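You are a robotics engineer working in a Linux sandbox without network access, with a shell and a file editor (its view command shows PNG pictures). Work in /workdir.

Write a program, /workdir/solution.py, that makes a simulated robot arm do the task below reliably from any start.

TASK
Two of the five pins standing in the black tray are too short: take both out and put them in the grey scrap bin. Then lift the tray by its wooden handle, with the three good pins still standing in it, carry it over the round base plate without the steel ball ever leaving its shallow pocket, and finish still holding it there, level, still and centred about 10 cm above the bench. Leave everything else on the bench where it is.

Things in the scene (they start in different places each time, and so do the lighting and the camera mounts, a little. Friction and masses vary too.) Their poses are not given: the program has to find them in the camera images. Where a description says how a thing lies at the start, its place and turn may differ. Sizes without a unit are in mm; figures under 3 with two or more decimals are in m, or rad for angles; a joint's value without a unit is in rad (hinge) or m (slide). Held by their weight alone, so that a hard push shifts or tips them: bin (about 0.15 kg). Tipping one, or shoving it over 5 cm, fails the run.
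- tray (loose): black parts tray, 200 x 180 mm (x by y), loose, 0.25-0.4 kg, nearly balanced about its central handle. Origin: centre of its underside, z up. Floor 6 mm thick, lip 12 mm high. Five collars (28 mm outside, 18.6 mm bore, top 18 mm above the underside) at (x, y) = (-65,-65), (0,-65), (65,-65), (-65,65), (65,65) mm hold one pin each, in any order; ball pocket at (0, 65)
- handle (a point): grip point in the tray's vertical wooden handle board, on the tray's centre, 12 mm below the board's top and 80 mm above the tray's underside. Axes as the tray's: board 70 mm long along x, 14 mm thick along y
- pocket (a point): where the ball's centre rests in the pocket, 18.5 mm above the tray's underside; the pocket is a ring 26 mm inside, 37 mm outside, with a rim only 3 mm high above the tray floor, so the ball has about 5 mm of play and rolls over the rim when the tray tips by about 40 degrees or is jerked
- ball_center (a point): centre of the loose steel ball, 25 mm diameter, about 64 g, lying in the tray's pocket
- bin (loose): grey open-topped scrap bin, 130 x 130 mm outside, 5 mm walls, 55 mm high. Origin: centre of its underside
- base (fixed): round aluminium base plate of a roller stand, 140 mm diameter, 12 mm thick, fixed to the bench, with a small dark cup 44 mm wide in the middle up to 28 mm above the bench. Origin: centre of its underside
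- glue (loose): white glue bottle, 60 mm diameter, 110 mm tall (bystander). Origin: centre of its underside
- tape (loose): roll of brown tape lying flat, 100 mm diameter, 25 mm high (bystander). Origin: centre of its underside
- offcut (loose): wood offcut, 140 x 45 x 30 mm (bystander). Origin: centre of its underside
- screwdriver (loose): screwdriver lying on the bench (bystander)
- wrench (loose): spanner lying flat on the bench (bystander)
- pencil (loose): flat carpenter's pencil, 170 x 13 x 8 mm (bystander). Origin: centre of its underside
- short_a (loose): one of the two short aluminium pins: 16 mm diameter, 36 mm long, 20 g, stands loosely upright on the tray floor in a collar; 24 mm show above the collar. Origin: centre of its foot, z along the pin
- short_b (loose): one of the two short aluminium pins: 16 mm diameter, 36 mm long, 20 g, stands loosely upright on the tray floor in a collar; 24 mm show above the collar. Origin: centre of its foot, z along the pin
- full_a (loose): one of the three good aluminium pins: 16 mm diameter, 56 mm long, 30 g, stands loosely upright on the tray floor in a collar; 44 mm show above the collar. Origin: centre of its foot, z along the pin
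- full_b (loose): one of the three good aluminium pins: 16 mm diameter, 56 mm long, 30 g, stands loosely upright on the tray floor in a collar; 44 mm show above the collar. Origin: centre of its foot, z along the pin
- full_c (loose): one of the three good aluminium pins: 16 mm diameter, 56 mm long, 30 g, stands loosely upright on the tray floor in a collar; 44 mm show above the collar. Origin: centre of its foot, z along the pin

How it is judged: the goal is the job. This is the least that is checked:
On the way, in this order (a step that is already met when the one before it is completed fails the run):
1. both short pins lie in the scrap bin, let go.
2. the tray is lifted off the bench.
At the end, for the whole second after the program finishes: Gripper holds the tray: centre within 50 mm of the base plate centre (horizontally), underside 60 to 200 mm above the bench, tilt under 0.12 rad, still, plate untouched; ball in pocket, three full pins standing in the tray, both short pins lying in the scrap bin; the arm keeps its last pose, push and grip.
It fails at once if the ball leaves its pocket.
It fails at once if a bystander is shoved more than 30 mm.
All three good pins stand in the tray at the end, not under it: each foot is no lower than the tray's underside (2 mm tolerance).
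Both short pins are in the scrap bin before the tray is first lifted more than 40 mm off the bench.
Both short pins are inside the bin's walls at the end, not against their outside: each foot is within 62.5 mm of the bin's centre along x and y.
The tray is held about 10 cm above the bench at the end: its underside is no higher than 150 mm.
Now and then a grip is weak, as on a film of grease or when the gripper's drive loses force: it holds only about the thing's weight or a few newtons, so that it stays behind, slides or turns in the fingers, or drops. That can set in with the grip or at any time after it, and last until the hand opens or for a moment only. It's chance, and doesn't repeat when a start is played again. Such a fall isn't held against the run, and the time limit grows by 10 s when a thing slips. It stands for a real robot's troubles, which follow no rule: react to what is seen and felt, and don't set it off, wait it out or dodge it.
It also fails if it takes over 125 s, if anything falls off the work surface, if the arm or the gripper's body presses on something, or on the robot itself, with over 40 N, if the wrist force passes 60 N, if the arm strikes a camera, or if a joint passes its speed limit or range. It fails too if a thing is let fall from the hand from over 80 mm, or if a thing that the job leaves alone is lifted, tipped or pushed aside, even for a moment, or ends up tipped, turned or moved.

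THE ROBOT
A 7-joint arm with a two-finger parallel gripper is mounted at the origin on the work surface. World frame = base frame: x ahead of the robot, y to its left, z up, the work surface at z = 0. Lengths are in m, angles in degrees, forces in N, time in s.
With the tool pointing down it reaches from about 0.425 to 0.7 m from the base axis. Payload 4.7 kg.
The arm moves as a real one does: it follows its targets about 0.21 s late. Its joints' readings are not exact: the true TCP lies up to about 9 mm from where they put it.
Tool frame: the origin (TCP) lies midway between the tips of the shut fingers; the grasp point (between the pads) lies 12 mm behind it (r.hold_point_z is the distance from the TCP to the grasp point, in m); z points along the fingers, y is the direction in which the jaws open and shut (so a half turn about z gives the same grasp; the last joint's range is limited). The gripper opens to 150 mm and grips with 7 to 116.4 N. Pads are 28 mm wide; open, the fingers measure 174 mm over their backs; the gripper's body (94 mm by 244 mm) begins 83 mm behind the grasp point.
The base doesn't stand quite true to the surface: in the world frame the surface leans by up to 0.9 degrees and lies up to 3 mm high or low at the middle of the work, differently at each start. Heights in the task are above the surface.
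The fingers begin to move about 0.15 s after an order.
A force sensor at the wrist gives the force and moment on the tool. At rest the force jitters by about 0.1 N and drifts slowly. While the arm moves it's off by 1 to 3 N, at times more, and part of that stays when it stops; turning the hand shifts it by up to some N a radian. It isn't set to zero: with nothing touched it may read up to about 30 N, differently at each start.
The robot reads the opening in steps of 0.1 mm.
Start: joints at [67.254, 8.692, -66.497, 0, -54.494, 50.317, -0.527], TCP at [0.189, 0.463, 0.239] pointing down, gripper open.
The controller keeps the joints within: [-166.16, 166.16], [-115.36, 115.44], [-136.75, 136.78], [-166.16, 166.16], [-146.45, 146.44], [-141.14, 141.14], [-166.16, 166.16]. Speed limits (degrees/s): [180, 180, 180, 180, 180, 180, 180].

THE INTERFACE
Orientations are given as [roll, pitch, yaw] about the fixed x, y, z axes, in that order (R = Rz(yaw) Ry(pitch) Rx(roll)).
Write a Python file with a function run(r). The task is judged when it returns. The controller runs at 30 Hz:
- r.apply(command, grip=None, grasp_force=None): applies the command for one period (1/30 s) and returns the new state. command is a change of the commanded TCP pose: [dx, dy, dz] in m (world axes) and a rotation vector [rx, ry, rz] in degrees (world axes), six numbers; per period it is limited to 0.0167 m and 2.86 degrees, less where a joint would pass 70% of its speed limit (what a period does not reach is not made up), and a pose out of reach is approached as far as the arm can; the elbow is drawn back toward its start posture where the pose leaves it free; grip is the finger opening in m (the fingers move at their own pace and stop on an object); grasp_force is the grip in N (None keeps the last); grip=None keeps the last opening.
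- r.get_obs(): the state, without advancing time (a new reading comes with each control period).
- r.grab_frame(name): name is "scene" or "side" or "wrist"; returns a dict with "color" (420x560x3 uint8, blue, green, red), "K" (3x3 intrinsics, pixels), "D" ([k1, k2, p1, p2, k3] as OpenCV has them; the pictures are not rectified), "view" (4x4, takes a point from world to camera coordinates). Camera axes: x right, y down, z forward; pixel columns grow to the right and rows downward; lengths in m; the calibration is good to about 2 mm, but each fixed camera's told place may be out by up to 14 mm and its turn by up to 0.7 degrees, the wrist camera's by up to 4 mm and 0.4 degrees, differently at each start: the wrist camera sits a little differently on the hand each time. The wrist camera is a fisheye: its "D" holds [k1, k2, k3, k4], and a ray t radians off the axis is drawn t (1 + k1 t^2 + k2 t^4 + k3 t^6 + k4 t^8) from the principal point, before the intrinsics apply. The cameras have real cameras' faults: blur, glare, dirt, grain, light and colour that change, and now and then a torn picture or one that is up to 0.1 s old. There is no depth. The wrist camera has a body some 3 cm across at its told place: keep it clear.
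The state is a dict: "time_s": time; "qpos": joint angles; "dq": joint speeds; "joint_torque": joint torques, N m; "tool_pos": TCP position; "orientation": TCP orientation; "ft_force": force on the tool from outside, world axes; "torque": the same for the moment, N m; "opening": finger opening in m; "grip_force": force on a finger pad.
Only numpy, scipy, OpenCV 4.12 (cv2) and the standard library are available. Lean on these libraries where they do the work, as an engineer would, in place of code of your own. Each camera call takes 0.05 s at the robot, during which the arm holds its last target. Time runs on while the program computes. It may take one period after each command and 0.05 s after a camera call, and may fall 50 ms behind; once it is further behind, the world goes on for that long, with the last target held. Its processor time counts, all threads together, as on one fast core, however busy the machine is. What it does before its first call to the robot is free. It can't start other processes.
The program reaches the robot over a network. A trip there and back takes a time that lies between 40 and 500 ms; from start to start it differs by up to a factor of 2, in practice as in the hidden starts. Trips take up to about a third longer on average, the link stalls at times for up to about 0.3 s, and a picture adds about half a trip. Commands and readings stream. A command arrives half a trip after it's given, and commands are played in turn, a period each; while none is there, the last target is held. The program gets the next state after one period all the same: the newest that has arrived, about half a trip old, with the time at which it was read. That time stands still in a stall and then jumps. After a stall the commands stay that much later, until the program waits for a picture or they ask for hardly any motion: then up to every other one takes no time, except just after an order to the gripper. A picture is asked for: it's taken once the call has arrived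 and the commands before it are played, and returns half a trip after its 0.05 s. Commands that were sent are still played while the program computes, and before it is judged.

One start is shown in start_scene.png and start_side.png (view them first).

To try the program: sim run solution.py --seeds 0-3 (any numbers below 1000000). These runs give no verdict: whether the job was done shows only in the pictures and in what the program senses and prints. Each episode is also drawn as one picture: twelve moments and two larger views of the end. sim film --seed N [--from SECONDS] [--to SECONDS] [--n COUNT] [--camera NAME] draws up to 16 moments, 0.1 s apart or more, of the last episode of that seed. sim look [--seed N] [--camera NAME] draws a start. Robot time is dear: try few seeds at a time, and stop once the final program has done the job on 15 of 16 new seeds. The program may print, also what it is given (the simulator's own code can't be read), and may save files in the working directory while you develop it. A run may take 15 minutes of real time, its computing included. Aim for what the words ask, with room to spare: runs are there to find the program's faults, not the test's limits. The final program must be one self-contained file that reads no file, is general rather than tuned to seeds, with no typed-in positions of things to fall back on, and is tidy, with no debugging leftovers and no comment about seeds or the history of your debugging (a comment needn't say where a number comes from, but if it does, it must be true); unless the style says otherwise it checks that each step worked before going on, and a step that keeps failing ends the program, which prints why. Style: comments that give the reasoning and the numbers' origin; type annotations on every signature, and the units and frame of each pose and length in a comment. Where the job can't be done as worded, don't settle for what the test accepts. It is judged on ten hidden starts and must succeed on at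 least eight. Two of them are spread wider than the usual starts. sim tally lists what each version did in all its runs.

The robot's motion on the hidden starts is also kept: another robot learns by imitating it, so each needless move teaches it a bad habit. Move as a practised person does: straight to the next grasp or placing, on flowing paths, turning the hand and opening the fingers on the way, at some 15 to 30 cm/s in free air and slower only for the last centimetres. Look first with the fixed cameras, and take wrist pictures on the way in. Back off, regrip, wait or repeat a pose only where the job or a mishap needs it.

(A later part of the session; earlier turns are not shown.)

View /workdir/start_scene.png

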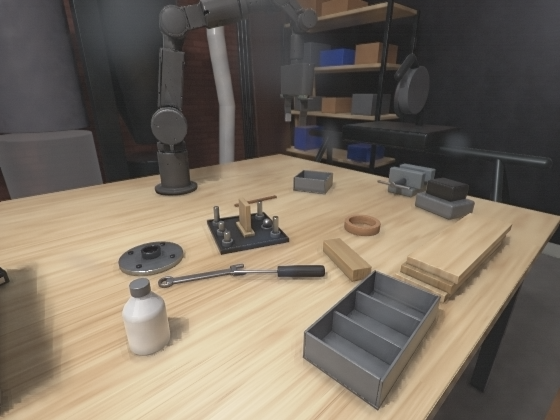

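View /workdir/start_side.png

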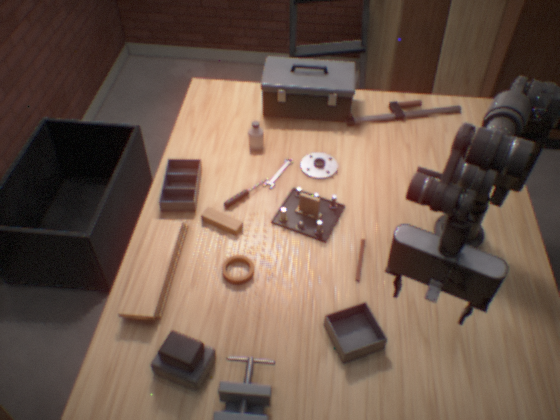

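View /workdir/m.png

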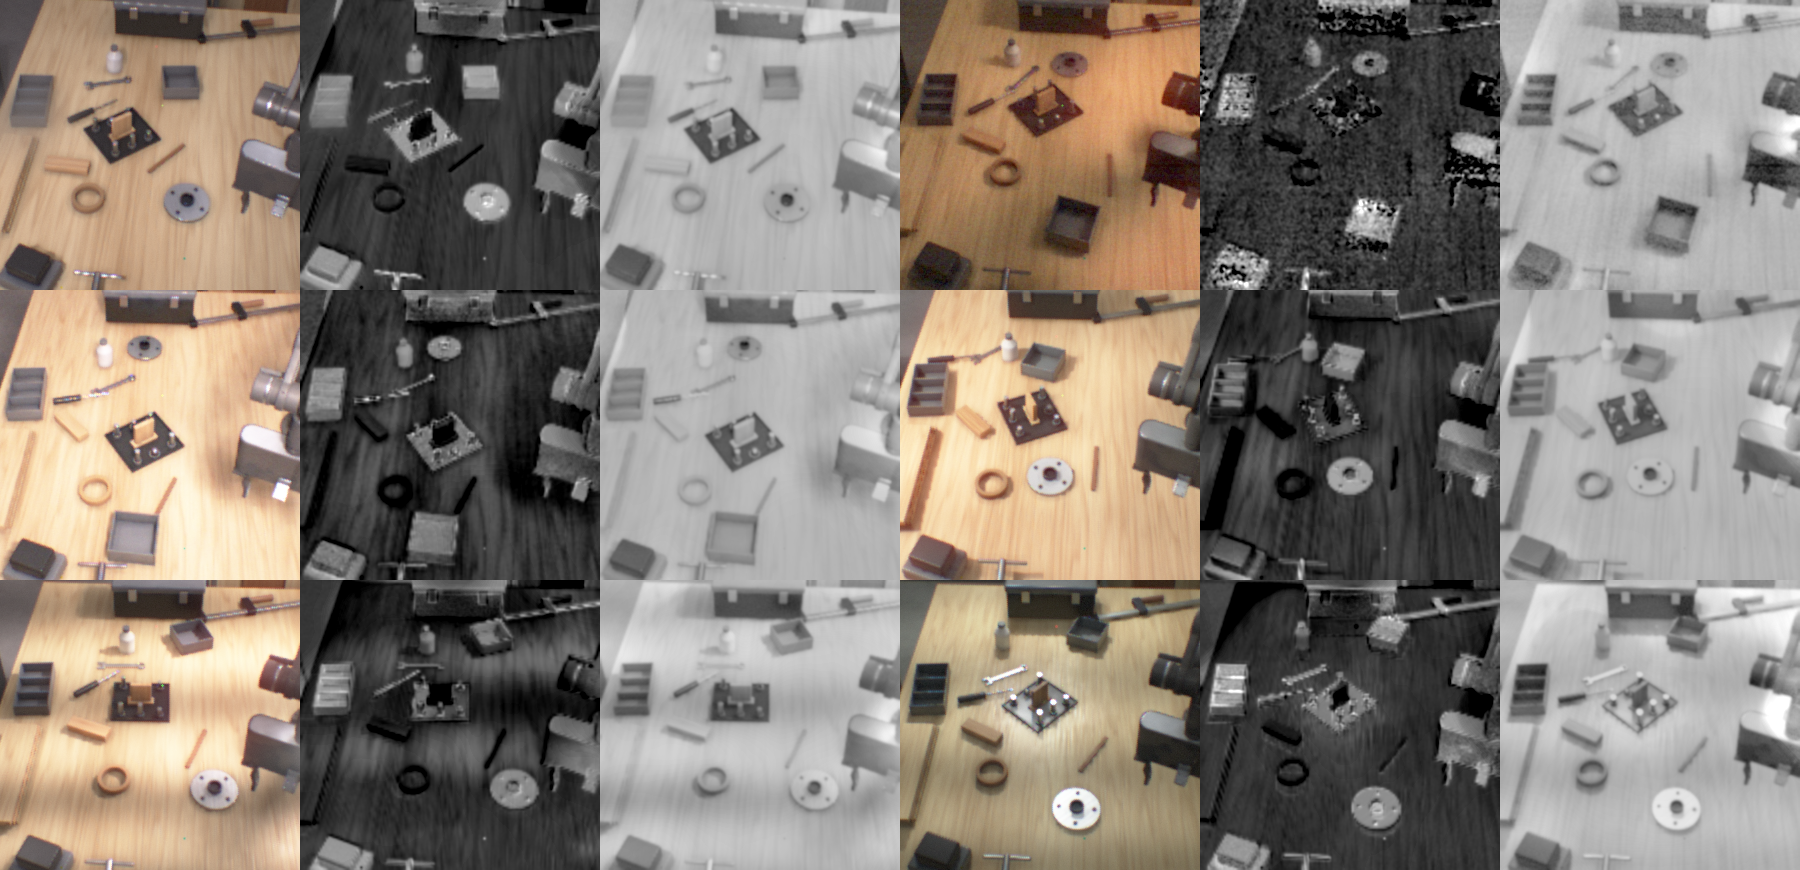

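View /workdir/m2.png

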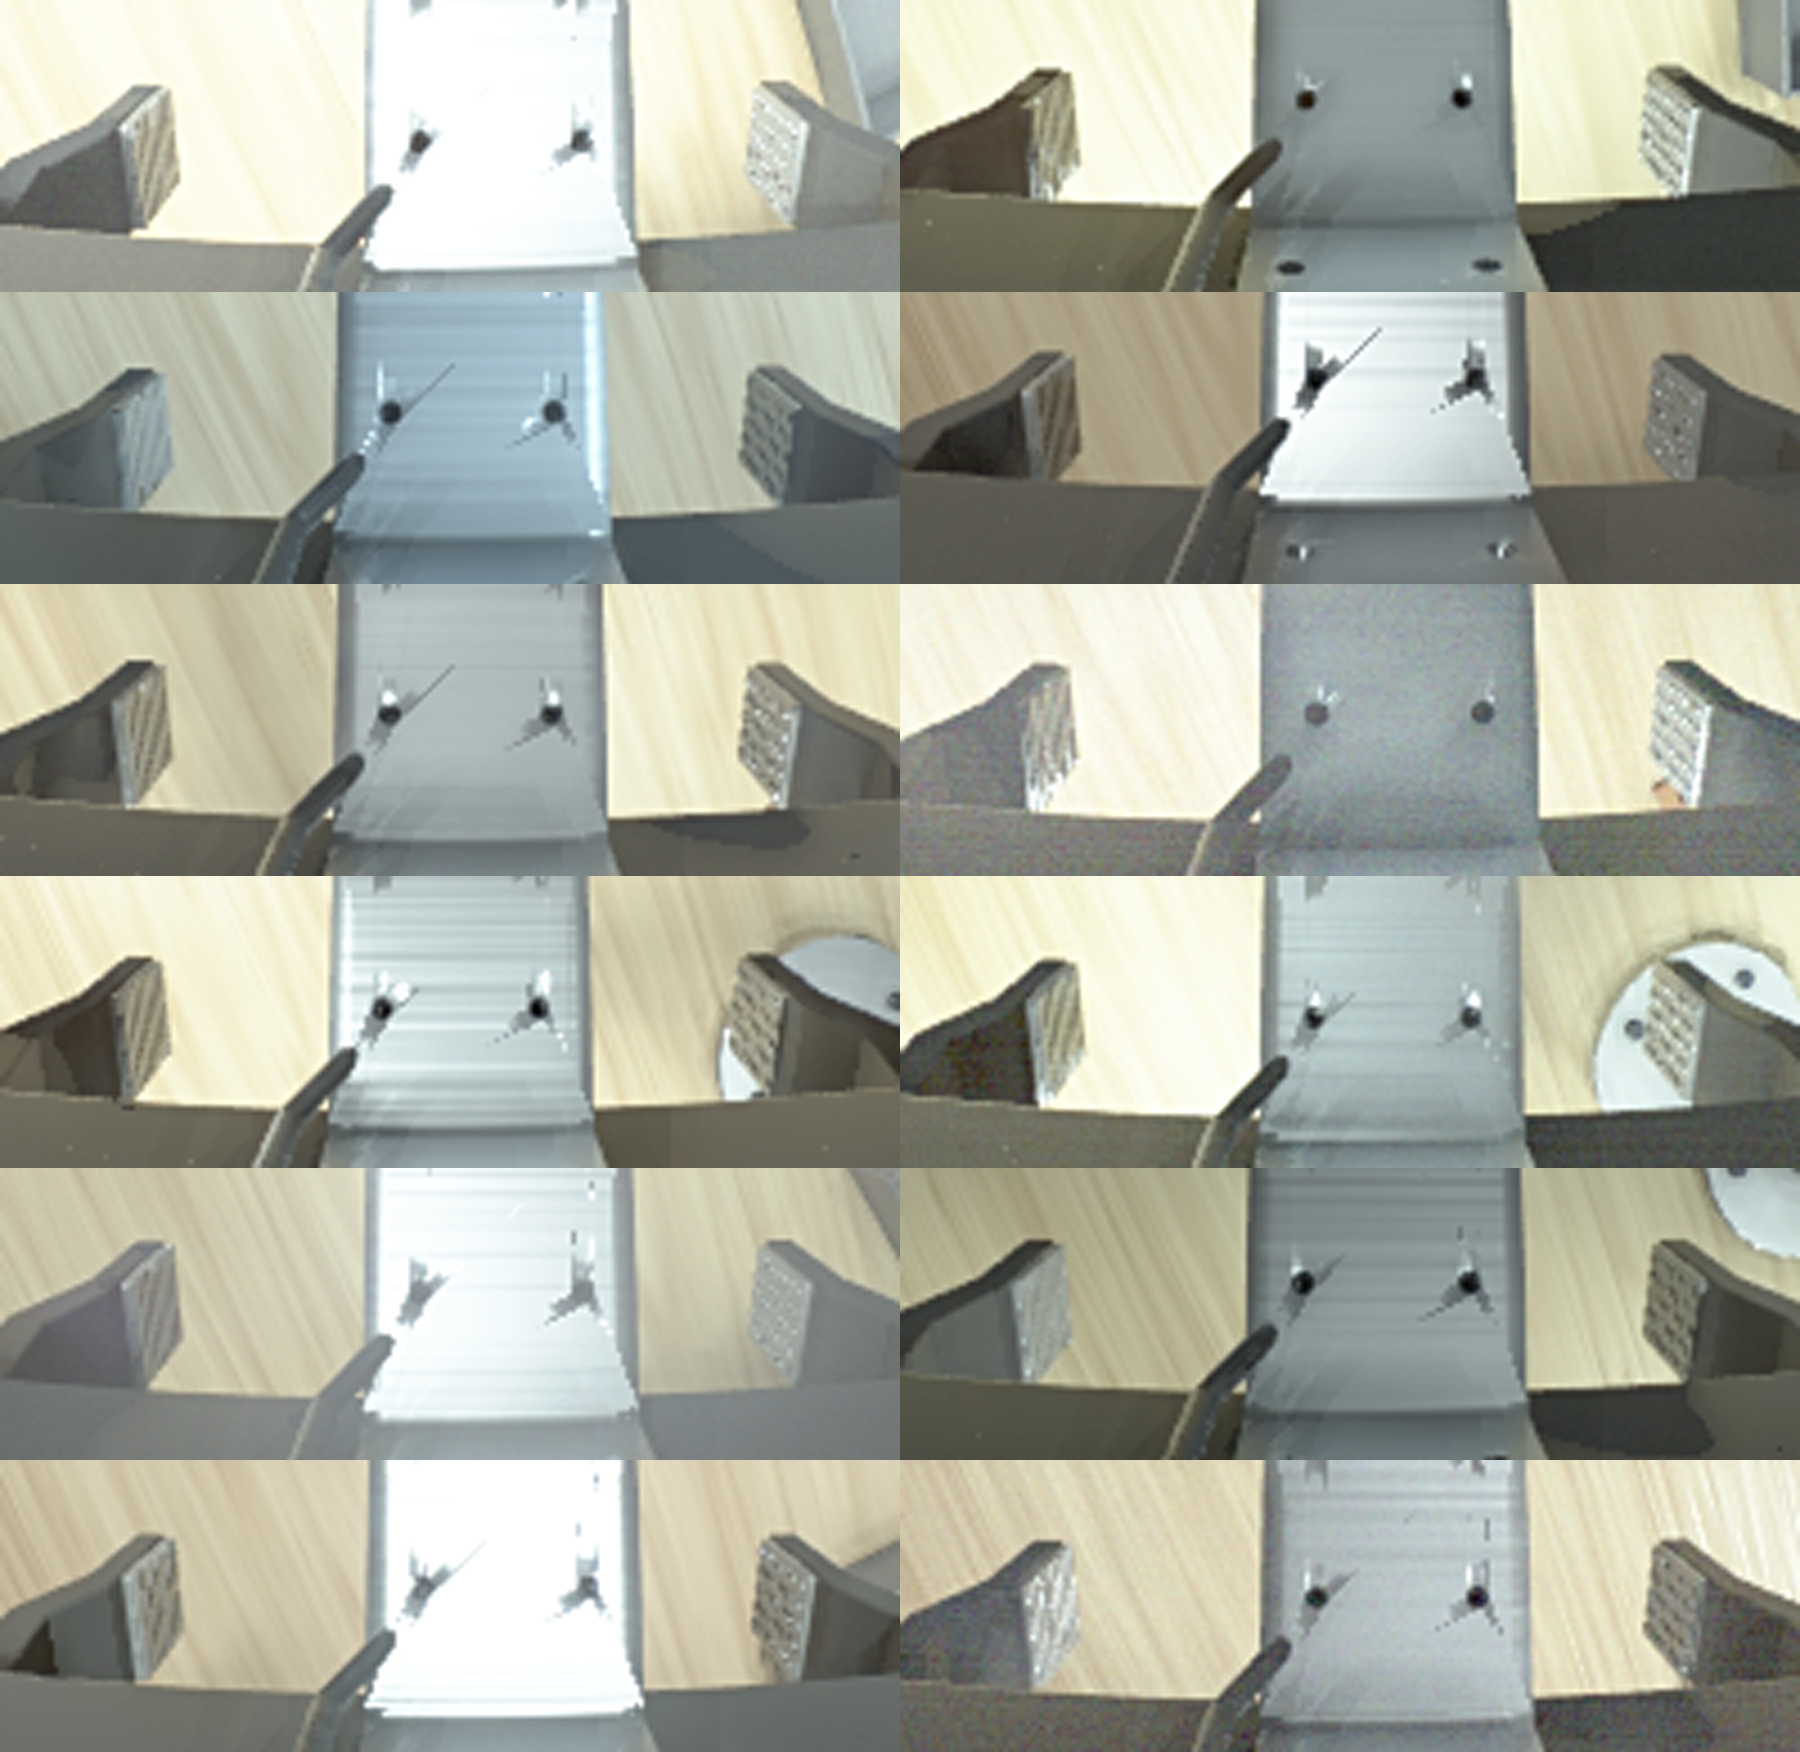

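```bash
cd /workdir; cat > vis.py <<'E'
from __future__ import annotations

import itertools
from dataclasses import dataclass, field
from typing import Any, Callable, Optional, Sequence

import cv2
import numpy as np
from scipy import ndimage
from scipy.optimize import least_squares
from scipy.spatial.transform import Rotation

Array = np.ndarray
Edges = tuple[Array, Array]  # points (n, 3) in m and their unit tangents (n, 3), in a thing's own frame
Shape = Callable[[Array], Edges]  # the edges seen from an eye point (m, the thing's own frame)

TRAY_HALF = np.array([0.100, 0.090])
TRAY_FLOOR, TRAY_LIP, COLLAR_TOP = 0.006, 0.012, 0.018
HANDLE_HALF = np.array([0.035, 0.007])
HANDLE_GRIP, HANDLE_TOP = 0.080, 0.092
SLOTS = np.array([[-1, -1], [0, -1], [1, -1], [-1, 1], [1, 1], [0, 1]]) * 0.065
POCKET = 5
PIN_RADIUS, SHORT_LENGTH, FULL_LENGTH = 0.008, 0.036, 0.056
BALL_RADIUS, BALL_HEIGHT = 0.0125, 0.0185
BIN_HALF, BIN_WALL, BIN_HEIGHT = 0.065, 0.005, 0.055
BASE_RADIUS, BASE_HEIGHT, CUP_RADIUS, CUP_HEIGHT = 0.070, 0.012, 0.022, 0.028
GLUE_RADIUS, GLUE_HEIGHT = 0.030, 0.110

HAND_IN_PICTURE = np.array([[0, 232], [180, 238], [236, 238], [240, 218], [255, 218], [255, 174], [337, 174],
                            [337, 218], [350, 218], [354, 238], [400, 236], [560, 228], [560, 420], [0, 420]])


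def pose_matrix(pose: Array) -> Array:
    """4x4 transform of a pose [x, y, z (m), roll, pitch, yaw (rad)]."""
    matrix = np.eye(4)
    matrix[:3, :3] = Rotation.from_euler("xyz", pose[3:]).as_matrix()
    matrix[:3, 3] = pose[:3]
    return matrix


def transform(matrix: Array, points: Array) -> Array:
    return points @ matrix[:3, :3].T + matrix[:3, 3]


def sample(image: Array, pixels: Array) -> Array:
    """Bilinear look-up at pixels (a, b, 2); zero outside the picture."""
    return cv2.remap(image, np.ascontiguousarray(pixels, np.float32), None, cv2.INTER_LINEAR)


class View:
    def __init__(self, frame: dict[str, Any], wrist: bool) -> None:
        self.wrist = wrist
        self.K, self.D = np.asarray(frame["K"], float), np.asarray(frame["D"], float)
        self.from_world = np.array(frame["view"], float)
        logs = np.log(cv2.GaussianBlur(frame["color"].astype(np.float32), (0, 0), 0.7) + 30.0)
        self.light = cv2.transform(logs, np.full((1, 3), 1 / 3))
        self.blueness = cv2.GaussianBlur(logs[..., 0] - logs[..., 2], (0, 0), 0.7)
        self.layers = cv2.merge([self.light, 1.5 * self.blueness])
        gx, gy = (cv2.Sobel(self.layers, cv2.CV_32F, *d, scale=1 / 8) for d in ((1, 0), (0, 1)))
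        xx, yy, xy = (cv2.GaussianBlur(p[..., 0] + p[..., 1], (0, 0), 0.7) for p in (gx * gx, gy * gy, gx * gy))
        self.clear = np.ones(self.light.shape, np.float32)
        if wrist:
            cv2.fillPoly(self.clear, [HAND_IN_PICTURE], 0.0)
        weight = self.clear / (xx + yy + 0.04 ** 2)
        self.grain = cv2.merge([(xx - yy) * weight, 2 * xy * weight])

    @property
    def eye(self) -> Array:
        return np.linalg.inv(self.from_world)[:3, 3]

    def project(self, points: Array) -> Array:
        local = transform(self.from_world, points.reshape(-1, 3))
        flat = local[:, :2] / np.maximum(local[:, 2:], 1e-3)
        if self.wrist:
            pixels = cv2.fisheye.distortPoints(flat[None], self.K, self.D)
        else:
            pixels = cv2.projectPoints(np.c_[flat, np.ones(len(flat))], np.zeros(3), np.zeros(3), self.K, self.D)[0]
        return pixels.reshape(points.shape[:-1] + (2,))

    def trace(self, edges: Edges, placing: Array) -> tuple[Array, Array]:
        points, tangents = edges
        here, ahead = self.project(transform(placing, np.stack([points, points + 1e-4 * tangents])))
        along = ahead - here
        along /= np.linalg.norm(along, axis=1, keepdims=True) + 1e-12
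        return here, np.c_[-along[:, 1], along[:, 0]]

    def sees(self, pixels: Array) -> Array:
        return sample(self.clear, pixels[None])[0] > 0.99

    def edges_of(self, shape: Shape, pose: Array) -> Edges:
        return shape(transform(np.linalg.inv(pose_matrix(pose)), self.eye))


def join(parts: Sequence[Edges]) -> Edges:
    return np.vstack([p for p, _ in parts]), np.vstack([t for _, t in parts])


def line(start: Sequence[float], end: Sequence[float], count: int) -> Edges:
    a, span = np.asarray(start, float), np.subtract(end, start)
    share = (np.arange(count)[:, None] + 0.5) / count
    return a + share * span, np.tile(span / np.linalg.norm(span), (count, 1))


def circle(centre: Sequence[float], radius: float, count: int) -> Edges:
    angle = np.arange(count) * 2 * np.pi / count
    cos, sin, zero = np.cos(angle), np.sin(angle), np.zeros(count)
    return np.asarray(centre) + radius * np.c_[cos, sin, zero], np.c_[-sin, cos, zero]


def flanks(centre: Sequence[float], radius: float, low: float, high: float, eye: Array, count: int) -> Edges:
    """The two outline lines of an upright cylinder."""
    towards = eye[:2] - centre
    side = radius * np.array([-towards[1], towards[0]]) / np.linalg.norm(towards)
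    return join([line([*(centre + s), low], [*(centre + s), high], count) for s in (side, -side)])


def box_sides(half: Array, eye: Array) -> list[tuple[Array, Array, bool]]:
    corners = np.array([[1, -1], [1, 1], [-1, 1], [-1, -1]]) * half
    facing = [eye[0] > half[0], eye[1] > half[1], eye[0] < -half[0], eye[1] < -half[1]]
    return [(corners[i], corners[(i + 1) % 4], facing[i]) for i in range(4)]


def tray_rim(eye: Array, count: int = 30) -> Edges:
    return join([line([*a, 0.0 if near else TRAY_LIP], [*b, 0.0 if near else TRAY_LIP], count)
                 for a, b, near in box_sides(TRAY_HALF, eye)])


def tray_shape(eye: Array) -> Edges:
    parts = [tray_rim(eye, 12)]
    x, y = HANDLE_HALF
    parts += [line([-x, s * y, HANDLE_TOP], [x, s * y, HANDLE_TOP], 3) for s in (-1, 1)]
    parts += [line([s * x, 0, 0.02], [s * x, 0, HANDLE_TOP], 3) for s in (-1, 1)]
    return join(parts)


def bin_shape(eye: Array) -> Edges:
    sides = box_sides(np.full(2, BIN_HALF), eye)
    parts = []
    for i, (a, b, near) in enumerate(sides):
        inset = 1 - 0.5 * BIN_WALL / BIN_HALF if near else 1.0
        parts.append(line([*(a * inset), BIN_HEIGHT], [*(b * inset), BIN_HEIGHT], 9))
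        if near:
            parts.append(line([*a, 0.0], [*b, 0.0], 9))
        if near != sides[i - 1][2]:
            parts.append(line([*a, 0.0], [*a, BIN_HEIGHT], 3))
    return join(parts)


def base_shape(eye: Array) -> Edges:
    points, tangents = circle([0, 0, BASE_HEIGHT], BASE_RADIUS, 40)
    points[points[:, :2] @ eye[:2] > BASE_RADIUS ** 2, 2] = BASE_HEIGHT / 2
    cup, cup_tangents = circle([0, 0, CUP_HEIGHT], CUP_RADIUS, 14)
    cup[cup[:, :2] @ eye[:2] > CUP_RADIUS ** 2, 2] = BASE_HEIGHT
    return join([(points, tangents), (cup, cup_tangents)])


def glue_shape(eye: Array) -> Edges:
    foot, tangents = circle([0, 0, 0], GLUE_RADIUS, 20)
    near = foot[:, :2] @ eye[:2] > 0
    return join([(foot[near], tangents[near]), flanks(np.zeros(2), GLUE_RADIUS, 0.0, 0.075, eye, 8),
                 circle([0, 0, GLUE_HEIGHT - 0.004], 0.015, 10)])


def agreement(view: View, pixels: Array, normals: Array) -> Array:
    """(a, n) pixels"""
    grain = sample(view.grain, pixels)
    nx, ny = normals.T.astype(np.float32)
    return (grain[..., 0] @ (nx * nx - ny * ny) + grain[..., 1] @ (2 * nx * ny)) / len(normals)


def search(view: View, shape: Shape, pose: Array, reach: float, step: float,
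           turns: Sequence[float] = (0.0,)) -> tuple[float, Array]:
    ticks = np.arange(-round(reach / step), round(reach / step) + 1) * step
    shifts = np.stack(np.meshgrid(ticks, ticks), -1).reshape(-1, 2).astype(np.float32)
    best = (-1.0, pose)
    for turn in turns:
        turned = pose + [0, 0, 0, 0, 0, turn]
        placing, edges = pose_matrix(turned), view.edges_of(shape, turned)
        pixels, normals = view.trace(edges, placing)
        nudged = transform(placing, edges[0]) + 1e-3 * np.eye(3)[:2, None]
        slopes = ((view.project(nudged) - pixels) / 1e-3).reshape(2, -1).astype(np.float32)
        scores = agreement(view, (shifts @ slopes).reshape(len(shifts), -1, 2) + pixels.astype(np.float32), normals)
        k = int(np.argmax(scores))
        if scores[k] > best[0]:
            best = (float(scores[k]), turned + [*shifts[k], 0, 0, 0, 0])
    return best


def snap(view: View, pixels: Array, normals: Array, reach: float) -> tuple[Array, Array]:
    """Strongest step across each edge point."""
    ticks = np.arange(-reach - 0.5, reach + 0.51, 0.25)
    profile = sample(view.layers, pixels[:, None] + ticks[None, :, None] * normals[:, None])
    slope = np.linalg.norm(profile[:, 4:] - profile[:, :-4], axis=2)
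    peak = slope.max(axis=1, keepdims=True)
    crest = np.maximum(slope - 0.8 * peak, 0) * (np.abs(ticks[2:-2] - ticks[2:-2][slope.argmax(axis=1), None]) < 1.3)
    offset = (crest * ticks[2:-2]).sum(axis=1) / (crest.sum(axis=1) + 1e-9)
    found = view.sees(pixels) & (peak[:, 0] > 0.04) & (np.abs(offset) < reach - 0.3)
    return pixels + offset[:, None] * normals, found


def fit(view: View, shape: Shape, pose: Array, prior: Array, spread: Array,
        reaches: Sequence[float] = (4.0, 2.5, 2.0)) -> tuple[Array, float]:
    for reach in reaches:
        edges = view.edges_of(shape, pose)
        pixels, normals = view.trace(edges, pose_matrix(pose))
        targets, found = snap(view, pixels, normals, reach)
        if found.sum() < 6:
            return pose, 0.0
        points, targets, normals = edges[0][found], targets[found], normals[found]

        def misfit(trial: Array) -> Array:
            gaps = ((view.project(transform(pose_matrix(trial), points)) - targets) * normals).sum(axis=1)
            return np.r_[np.sign(gaps) * np.sqrt(np.log1p((gaps / 0.6) ** 2)), (trial - prior) / spread]

        result = least_squares(misfit, pose, method="lm", x_scale=spread, max_nfev=40, ftol=1e-3)
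        pose = result.x
    return pose, float((np.abs(result.fun[:-6]) < 1.15).sum() / len(found))


def not_wood(view: View) -> Array:
    def excess(layer: Array) -> Array:
        small = cv2.resize(layer, None, fx=0.25, fy=0.25, interpolation=cv2.INTER_AREA)
        low, span = float(small.min()), float(np.ptp(small)) + 1e-6
        typical = cv2.medianBlur(((small - low) / span * 255).astype(np.uint8), 35).astype(np.float32)
        return layer - cv2.resize(typical * span / 255 + low, layer.shape[::-1])
    return np.clip(np.maximum(excess(view.blueness) / 0.2, -excess(view.light) / 0.45) - 0.25, 0, 1)


def blobs(view: View, mask: Array, height: float, size: float, count: int) -> list[Array]:
    cell = 0.01
    x, y = np.meshgrid(np.arange(0.0, 1.0, cell), np.arange(-0.8, 0.8, cell))
    plan = sample(mask, view.project(np.stack([x, y, np.full_like(x, height)], -1)))
    relief = ndimage.gaussian_filter(plan, size / cell) - 0.7 * ndimage.gaussian_filter(plan, 2.2 * size / cell)
    radius = np.hypot(x, y)
    peaks = (relief == ndimage.maximum_filter(relief, 7)) & (relief > 0.05) & (radius > 0.3) & (radius < 0.85) & (x > 0.15)
    order = np.argsort(-relief[peaks])[:count]
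    return [np.array([px, py, 0, 0, 0, 0.0]) for px, py in zip(x[peaks][order], y[peaks][order])]
E
cat > t1.py <<'E'
import pickle,glob,time,sys
from vis import *
np.set_printoptions(precision=3,suppress=True,linewidth=200)
def draw(im,v,shape,pose,col,s=2,o=(0,0)):
    px,_=v.trace(v.edges_of(shape,pose),pose_matrix(pose))
    for p in px: cv2.circle(im,tuple(int(a) for a in ((p-o+.5)*s-.5)*16),16,col,-1,cv2.LINE_AA,4)
if __name__=='__main__':
  out=[]
  for p in sorted(glob.glob('data/p*')):
    fr,log=pickle.load(open(p,'rb'))
    t=time.process_time();v=View(fr[0],False);m=not_wood(v)
    c=blobs(v,m,.02,.035,9);im=cv2.resize(fr[0]['color'][70:400,150:450],None,fx=1.5,fy=1.5)
    t1=time.process_time()-t
    print(p,len(c))
    for nm,sh,turns,col in [('tray',tray_shape,np.radians(np.arange(0,180,7.5)),(0,255,0)),('bin',bin_shape,np.radians(np.arange(0,90,9)),(255,0,0)),('base',base_shape,[0],(0,0,255)),('glue',glue_shape,[0],(255,0,255))]:
        if nm=='glue': c=blobs(v,m,.05,.02,14)
        r=[search(v,sh,q,.04,.005,turns) for q in c];r.sort(key=lambda a:-a[0])
        print('  ',nm,' | '.join('%.2f %s'%(s,q[[0,1,5]]) for s,q in r[:3]))
        draw(im,v,sh,r[0][1],col,1.5,(150,70))
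    print(t1,time.process_time()-t);out.append(im)
  cv2.imwrite('m.png',np.vstack([np.hstack(out[i:i+4]) for i in (0,4,8)]))
E
OMP_NUM_THREADS=1 python t1.py
```

View /workdir/m.png

```text
data/p000.pkl 9
   tray 0.53 [0.54 0.1  2.88] | 0.35 [ 0.46  -0.6    0.131] | 0.34 [0.45 0.38 0.  ]
   bin 0.73 [0.42 0.38 0.  ] | 0.46 [0.5   0.125 1.257] | 0.36 [0.555 0.11  1.414]
   base 0.83 [ 0.55 -0.35  0.  ] | 0.37 [0.42  0.385 0.   ] | 0.33 [ 0.135 -0.64   0.   ]
   glue 0.62 [ 0.68  -0.295  0.   ] | 0.36 [0.46 0.38 0.  ] | 0.35 [0.215 0.18  0.   ]
0.022974451000000007 0.18683903900000004
data/p001.pkl 9
   tray 0.32 [ 0.47  -0.62   0.131] | 0.31 [0.425 0.385 3.011] | 0.29 [ 0.57  -0.07   0.524]
   bin 0.58 [0.45  0.385 1.414] | 0.35 [ 0.505 -0.29   1.414] | 0.34 [ 0.435 -0.62   1.414]
   base 0.76 [ 0.505 -0.34   0.   ] | 0.35 [0.46  0.405 0.   ] | 0.34 [0.67 0.22 0.  ]
   glue 0.48 [ 0.725 -0.335  0.   ] | 0.31 [0.425 0.39  0.   ] | 0.25 [ 0.515 -0.315  0.   ]
0.015433102000000032 0.16327941600000007
data/p1799214312403706135.pkl 7
   tray 0.62 [0.59  0.    1.963] | 0.45 [ 0.55  -0.265  2.88 ] | 0.36 [ 0.475 -0.61   0.131]
   bin 0.65 [ 0.575 -0.25   1.257] | 0.34 [0.515 0.28  0.314] | 0.33 [ 0.14  -0.645  0.471]
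   base 0.87 [0.52  0.245 0.   ] | 0.37 [0.69  0.305 0.   ] | 0.32 [ 0.59  -0.255  0.   ]
   glue 0.54 [ 0.705 -0.305  0.   ] | 0.36 [0.64  0.035 0.   ] | 0.35 [0.64  0.035 0.   ]
0.012977215999999903 0.12971762099999995
data/p1799214313048508266.pkl 9
   tray 0.34 [ 0.475 -0.6    0.131] | 0.33 [0.58  0.435 0.   ] | 0.30 [0.52  0.075 0.654]
   bin 0.68 [0.55 0.46 0.  ] | 0.38 [0.52  0.095 0.628] | 0.37 [0.56  0.12  0.628]
   base 0.81 [ 0.57  -0.375  0.   ] | 0.37 [0.56  0.435 0.   ] | 0.33 [ 0.15 -0.64  0.  ]
   glue 0.70 [ 0.71 -0.29  0.  ] | 0.34 [0.515 0.47  0.   ] | 0.33 [0.57  0.185 0.   ]
0.013786104999999993 0.16214922799999998
data/p1799214313288062592.pkl 8
   tray 0.75 [ 0.48 -0.05  0.  ] | 0.41 [ 0.405 -0.345  3.011] | 0.26 [ 0.45  -0.65   0.131]
   bin 0.79 [ 0.375 -0.31   1.414] | 0.46 [ 0.455 -0.035  1.414] | 0.37 [0.56  0.42  0.314]
   base 0.89 [0.56 0.39 0.  ] | 0.45 [ 0.37  -0.375  0.   ] | 0.45 [0.675 0.29  0.   ]
   glue 0.49 [ 0.735 -0.335  0.   ] | 0.38 [ 0.415 -0.06   0.   ] | 0.38 [ 0.39 -0.64  0.  ]
0.013913105999999953 0.149213732
data/p1799214314495292610.pkl 9
   tray 0.52 [ 0.55  -0.07   0.262] | 0.37 [0.495 0.445 0.   ] | 0.26 [ 0.4   -0.62   2.749]
   bin 0.74 [0.525 0.45  0.   ] | 0.41 [ 0.525 -0.07   0.   ] | 0.34 [ 0.435 -0.62   1.414]
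   base 0.80 [ 0.405 -0.28   0.   ] | 0.43 [0.525 0.42  0.   ] | 0.34 [ 0.135 -0.67   0.   ]
   glue 0.62 [ 0.695 -0.35   0.   ] | 0.41 [0.62 0.   0.  ] | 0.38 [ 0.62 -0.04  0.  ]
0.01206531700000002 0.15652518100000012
data/p1799214324545464001.pkl 9
   tray 0.78 [ 0.54  -0.06   2.487] | 0.44 [ 0.535 -0.04   2.618] | 0.42 [ 0.405 -0.31   2.88 ]
   bin 0.65 [ 0.435 -0.295  1.414] | 0.36 [ 0.44  -0.6    1.414] | 0.33 [ 0.525 -0.025  0.785]
   base 0.81 [0.355 0.295 0.   ] | 0.39 [ 0.43  -0.355  0.   ] | 0.28 [ 0.145 -0.64   0.   ]
   glue 0.55 [ 0.705 -0.335  0.   ] | 0.27 [0.365 0.32  0.   ] | 0.26 [ 0.405 -0.61   0.   ]
0.01161939699999981 0.15654686099999982
data/p1799214325270168018.pkl 9
   tray 0.73 [ 0.61 -0.07  0.  ] | 0.48 [ 0.455 -0.435  0.393] | 0.44 [ 0.495 -0.64   0.   ]
   bin 0.55 [ 0.445 -0.42   0.471] | 0.43 [ 0.465 -0.635  1.414] | 0.40 [ 0.635 -0.05   0.   ]
   base 0.84 [0.36  0.275 0.   ] | 0.36 [0.66  0.285 0.   ] | 0.36 [ 0.45  -0.475  0.   ]
   glue 0.51 [ 0.68 -0.36  0.  ] | 0.40 [ 0.43 -0.61  0.  ] | 0.39 [ 0.54  -0.095  0.   ]
0.012953215000000018 0.15780637900000016
data/p1799214325612418097.pkl 9
   tray 0.70 [0.6   0.035 2.094] | 0.68 [0.59  0.035 2.094] | 0.35 [ 0.475 -0.58   0.   ]
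   bin 0.69 [0.47  0.36  0.314] | 0.36 [ 0.445 -0.58   1.414] | 0.32 [ 0.14  -0.62   0.471]
   base 0.83 [ 0.47 -0.33  0.  ] | 0.34 [0.455 0.36  0.   ] | 0.30 [0.65  0.005 0.   ]
   glue 0.67 [ 0.71  -0.275  0.   ] | 0.33 [0.635 0.075 0.   ] | 0.32 [0.215 0.185 0.   ]
0.011844276000000153 0.1564295710000001
data/p1799214327572512471.pkl 9
   tray 0.64 [ 0.575 -0.06   0.916] | 0.24 [ 0.71  -0.33   1.702] | 0.24 [ 0.21  -0.68   2.749]
   bin 0.54 [ 0.41  -0.43   1.257] | 0.38 [0.445 0.395 0.157] | 0.37 [ 0.14  -0.675  0.471]
   base 0.88 [0.44  0.365 0.   ] | 0.42 [0.7  0.26 0.  ] | 0.35 [ 0.15 -0.68  0.  ]
   glue 0.52 [ 0.74 -0.33  0.  ] | 0.42 [ 0.415 -0.64   0.   ] | 0.30 [ 0.525 -0.04   0.   ]
0.012941504999999909 0.15926760900000003
data/p1799214335356435907.pkl 9
   tray 0.56 [0.61  0.015 2.618] | 0.38 [0.395 0.225 0.   ] | 0.34 [ 0.45 -0.63  0.  ]
   bin 0.70 [0.365 0.245 0.   ] | 0.34 [0.615 0.025 1.1  ] | 0.34 [0.57 0.05 1.1 ]
   base 0.84 [ 0.53  -0.255  0.   ] | 0.36 [0.36 0.25 0.  ] | 0.33 [ 0.125 -0.68   0.   ]
   glue 0.68 [ 0.67 -0.36  0.  ] | 0.33 [ 0.39 -0.64  0.  ] | 0.33 [0.4  0.24 0.  ]
0.011680706000000374 0.16542845699999997
data/p1799214336510618698.pkl 9
   tray 0.70 [ 0.5  -0.12  2.88] | 0.35 [ 0.49  -0.63   0.131] | 0.33 [ 0.365 -0.44   0.131]
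   bin 0.70 [0.555 0.355 0.314] | 0.40 [ 0.47  -0.085  1.257] | 0.37 [ 0.46  -0.625  0.   ]
   base 0.82 [ 0.4  -0.42  0.  ] | 0.35 [0.56 0.32 0.  ] | 0.34 [ 0.16 -0.67  0.  ]
   glue 0.32 [0.245 0.155 0.   ] | 0.31 [0.585 0.36  0.   ] | 0.28 [ 0.45 -0.03  0.  ]
0.014348994000000115 0.1636560669999998
data/p1799214338016630968.pkl 9
   tray 0.63 [0.505 0.04  1.309] | 0.37 [0.435 0.43  2.88 ] | 0.25 [ 0.78  -0.06   0.131]
   bin 0.65 [0.465 0.415 1.414] | 0.42 [0.475 0.065 1.257] | 0.32 [ 0.12  -0.64   0.471]
   base 0.82 [ 0.425 -0.31   0.   ] | 0.37 [0.475 0.42  0.   ] | 0.37 [0.67 0.29 0.  ]
   glue 0.34 [0.52  0.035 0.   ] | 0.34 [0.565 0.09  0.   ] | 0.33 [0.455 0.015 0.   ]
0.01224962499999993 0.16067034800000002
data/p1799214340760834934.pkl 9
   tray 0.72 [0.59  0.01  0.262] | 0.30 [ 0.615 -0.355  1.44 ] | 0.25 [0.62  0.425 1.571]
   bin 0.70 [ 0.57  -0.39   1.257] | 0.45 [0.62  0.025 0.314] | 0.37 [0.59 0.42 0.  ]
   base 0.88 [0.595 0.39  0.   ] | 0.42 [ 0.59 -0.39  0.  ] | 0.27 [ 0.15 -0.68  0.  ]
   glue 0.51 [0.66  0.015 0.   ] | 0.41 [ 0.42 -0.62  0.  ] | 0.37 [0.65  0.085 0.   ]
0.011772176000000023 0.16219281899999993
```

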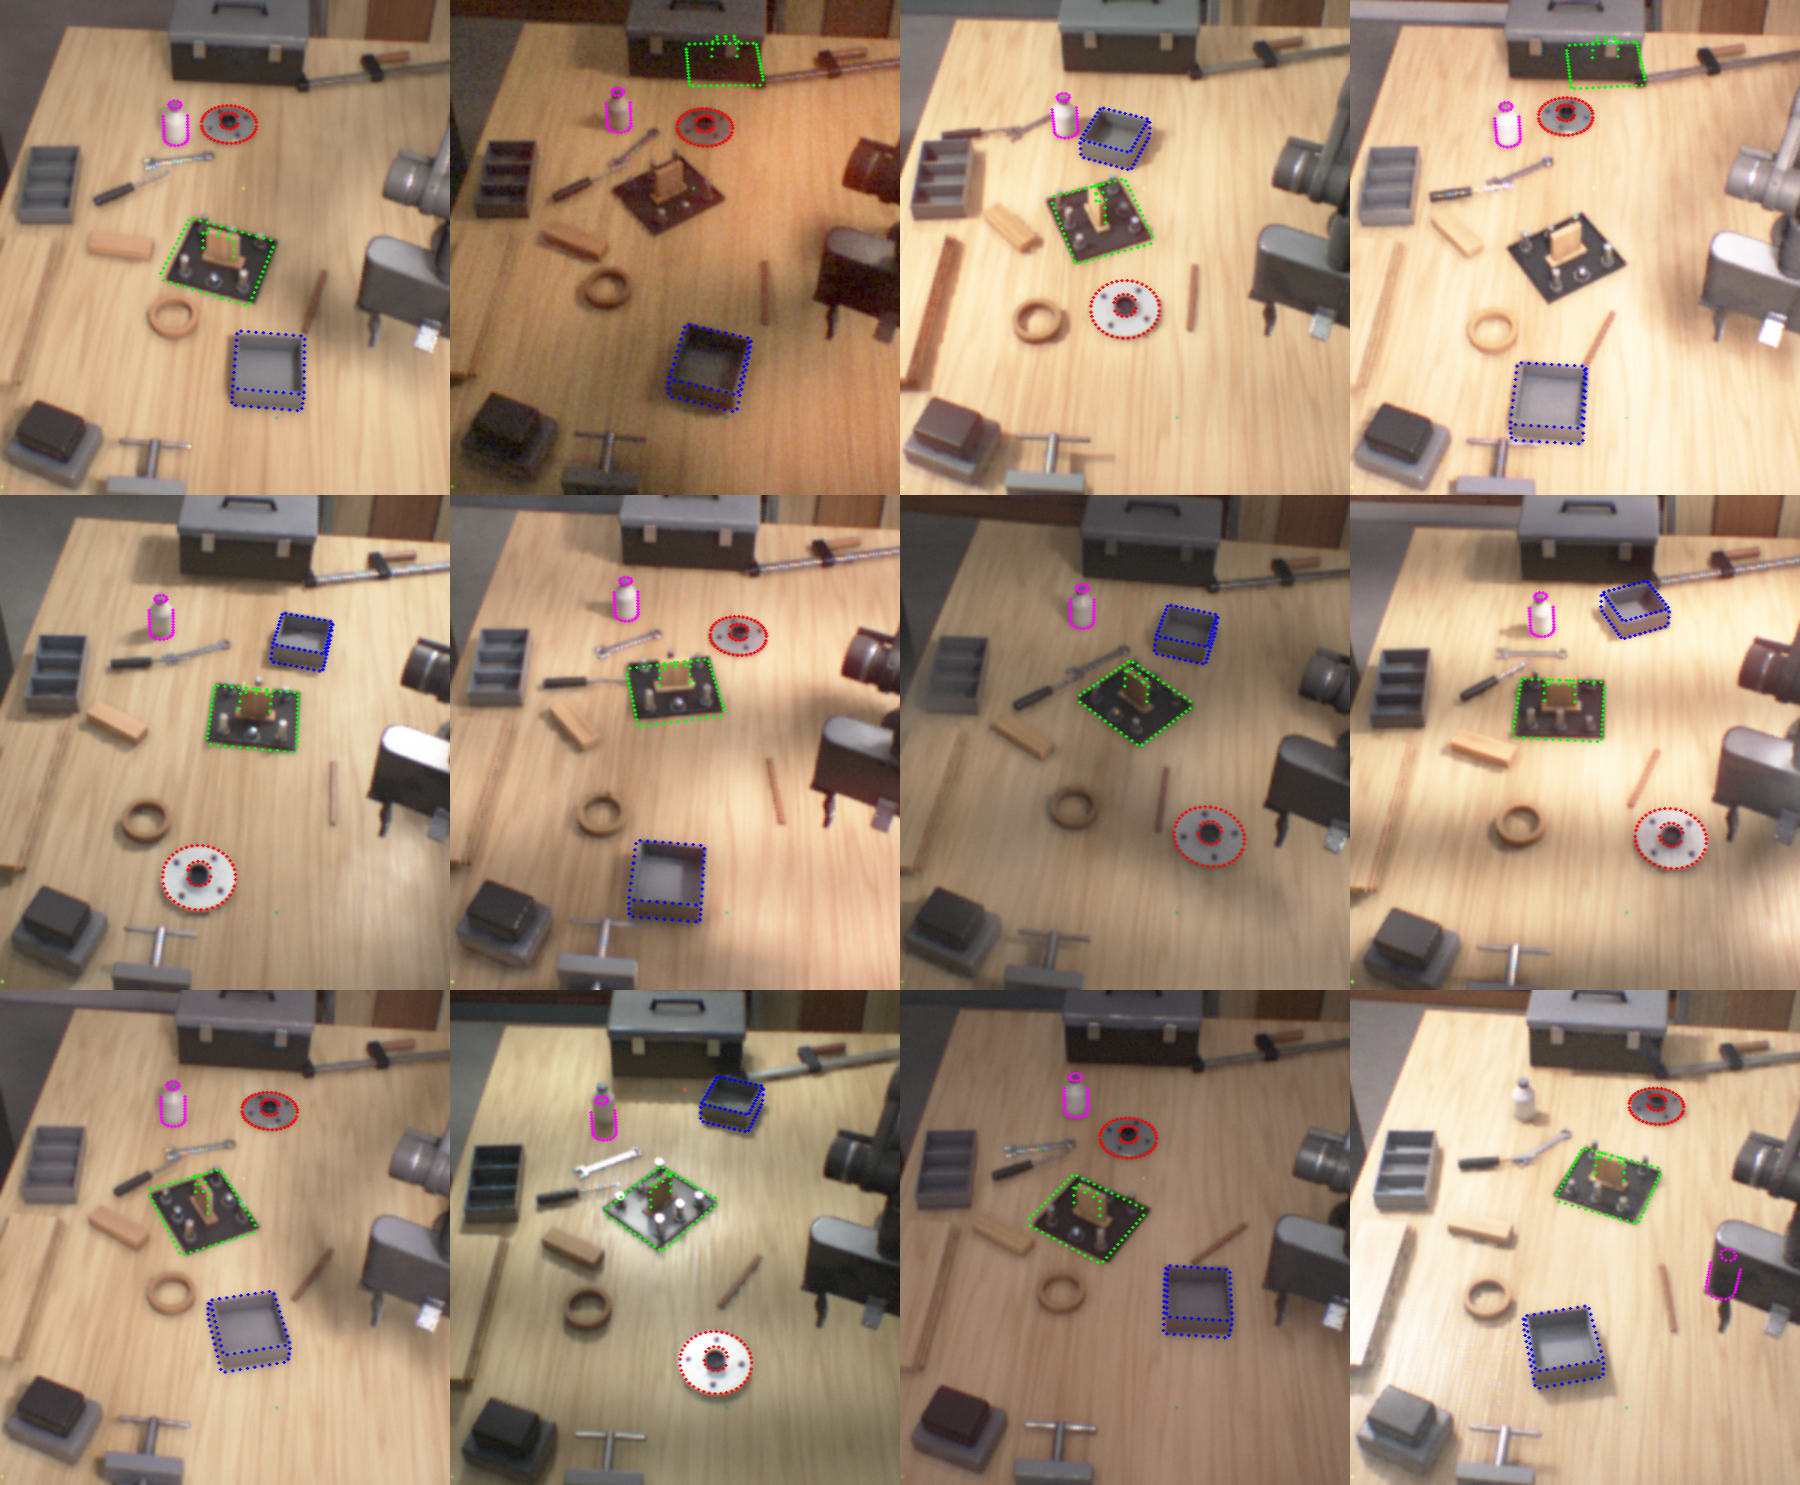

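```bash
cd /workdir; cat > t2.py <<'E'
from t1 import *
fr,log=pickle.load(open('data/p000.pkl','rb'))
def ray(f,uv):
    n=cv2.fisheye.undistortPoints(np.array([[uv]],float),f['K'],f['D'])[0,0];T=np.linalg.inv(f['view']);return T[:3,3],T[:3,:3]@np.r_[n,1]
f=fr[7]
for uv in [(527/1.5,(1393-1260)/1.5),(660/1.5,(1550-1260)/1.5)]:
    o,d=ray(f,uv);print(o-d*o[2]/d[2])
for z in (.1,.13,.16,.19):
  print(z,[ (lambda o,d:o+d*(z-o[2])/d[2])(*ray(f,uv)) for uv in [(555/1.5,(1350-1260)/1.5),(705/1.5,(1568-1260)/1.5)]])
# finger geometry
def fshape(par,half=.075):
    th,xf,xb,z0,zk,sl=par
    parts=[]
    for s in (-1,1):
        parts+=[line([xf,s*(half+.001),z0],[xf,s*(half+th-.001),z0],4),line([xf+.002,s*half,z0],[xb-.002,s*half,z0],8),line([xb,s*half,z0-.003],[xb,s*half,z0-.015],4),
          line([xf,s*(half+th),z0-.002],[xf,s*(half+th),zk],6),line([xf,s*(half+th),zk],[xf,s*(half+th+sl),zk-.02],8)]
    return join(parts)
def tool(o):
    return pose_matrix(np.r_[o['tool_pos'],np.radians(o['orientation'])])
out=[];data=[]
par=np.array([.010,-.014,.014,0,-.025,.007])
V=[]
for p in sorted(glob.glob('data/p*')):
    fr,log=pickle.load(open(p,'rb'));f=dict(fr[2]);f['view']=f['view']@tool(f['obs'])
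    v=View(f,True,False);V.append((v,f))
poses=[search(v,lambda e:fshape(par),np.zeros(6),.007,.0007)[1] for v,f in V]
for it in range(3):
    D=[]
    for i,(v,f) in enumerate(V):
        poses[i],q=fit(v,lambda e:fshape(par),poses[i],np.zeros(6),np.array([.003]*3+[1e-5,1e-5,.004]),(3,2))
        px,n=v.trace(fshape(par),pose_matrix(poses[i]));t,ok=snap(v,px,n,2.5);D.append((t,n,ok))
        if it==2: print(poses[i]*1000,q)
    def mis(x):
        r=[]
        for i,(v,f) in enumerate(V):
            t,n,ok=D[i];r.append(((v.project(transform(pose_matrix(np.r_[x[6+3*i:9+3*i],poses[i][3:]]),fshape(x[:6])[0]))-t)*n).sum(1)[ok])
        return np.r_[np.concatenate(r),x[6:]/.003,(x[1]+x[2])*1e4,x[3]*1e4]
    s=least_squares(mis,np.r_[par,np.concatenate([q[:3] for q in poses])],loss='soft_l1',f_scale=.4,x_scale=.001);par=s.x[:6];print(par*1000,s.x[6:].reshape(-1,3).mean(0)*1000,s.fun.std())
for (v,f),q in zip(V,poses):
    im=cv2.resize(f['color'][205:270,190:390],None,fx=4.5,fy=4.5,interpolation=cv2.INTER_CUBIC);draw(im,v,lambda e:fshape(par),q,(0,0,255),4.5,(190,205));out.append(im)
cv2.imwrite('m2.png',np.vstack([np.hstack(out[i:i+2]) for i in range(0,8,2)]))
E
sed -i 's/wrist: bool) -> None/wrist: bool, mask_hand: bool = True) -> None/; s/        if wrist:$/        if wrist and mask_hand:/' vis.py; python t2.py
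```

View /workdir/m2.png

```text
[ 0.715 -0.547  0.   ]
[ 0.338 -0.58   0.   ]
0.1 [array([ 0.728, -0.577,  0.1  ]), array([ 0.299, -0.597,  0.1  ])]
0.13 [array([ 0.723, -0.549,  0.13 ]), array([ 0.336, -0.567,  0.13 ])]
0.16 [array([ 0.718, -0.521,  0.16 ]), array([ 0.373, -0.537,  0.16 ])]
0.19 [array([ 0.712, -0.493,  0.19 ]), array([ 0.409, -0.507,  0.19 ])]
[  9.638 -12.977  12.977  -0.011 -29.459   6.429] [ 0.013 -0.388 -1.986] 0.3240813916067534
[  9.639 -12.887  12.886  -0.011 -30.799   7.027] [-0.069 -0.361 -1.929] 0.2907525550861434
[ 1.493 -1.135 -2.416 -0.     0.    -4.71 ] 1.0
[-1.386 -0.306  1.211 -0.    -0.    -3.484] 0.9833333333333333
[-0.407  0.449 -2.29  -0.     0.    -1.629] 1.0
[-3.579 -1.407  0.24   0.     0.     4.116] 1.0
[ 0.536  0.663 -2.014  0.     0.     4.358] 1.0
[-0.394 -1.36  -4.615  0.    -0.    -1.535] 0.95
[ 1.591  2.412  0.322 -0.    -0.    -2.818] 0.9666666666666667
[ 2.528 -1.912 -0.078  0.    -0.     2.433] 0.9166666666666666
[-0.864 -2.065 -1.881  0.    -0.     0.481] 1.0
[-1.763  0.029 -3.663  0.     0.     0.896] 1.0
[-0.765 -2.638 -3.188  0.     0.     2.68 ] 0.95
[ 1.033 -1.127 -1.993 -0.    -0.    -0.034] 0.9833333333333333
[-0.662  3.199 -3.581  0.     0.     2.592] 0.9833333333333333
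[ 1.621  0.024 -3.171  0.     0.     2.191] 1.0
[  9.639 -12.89   12.89   -0.011 -31.118   7.283] [-0.067 -0.365 -1.936] 0.2852922631290463
```

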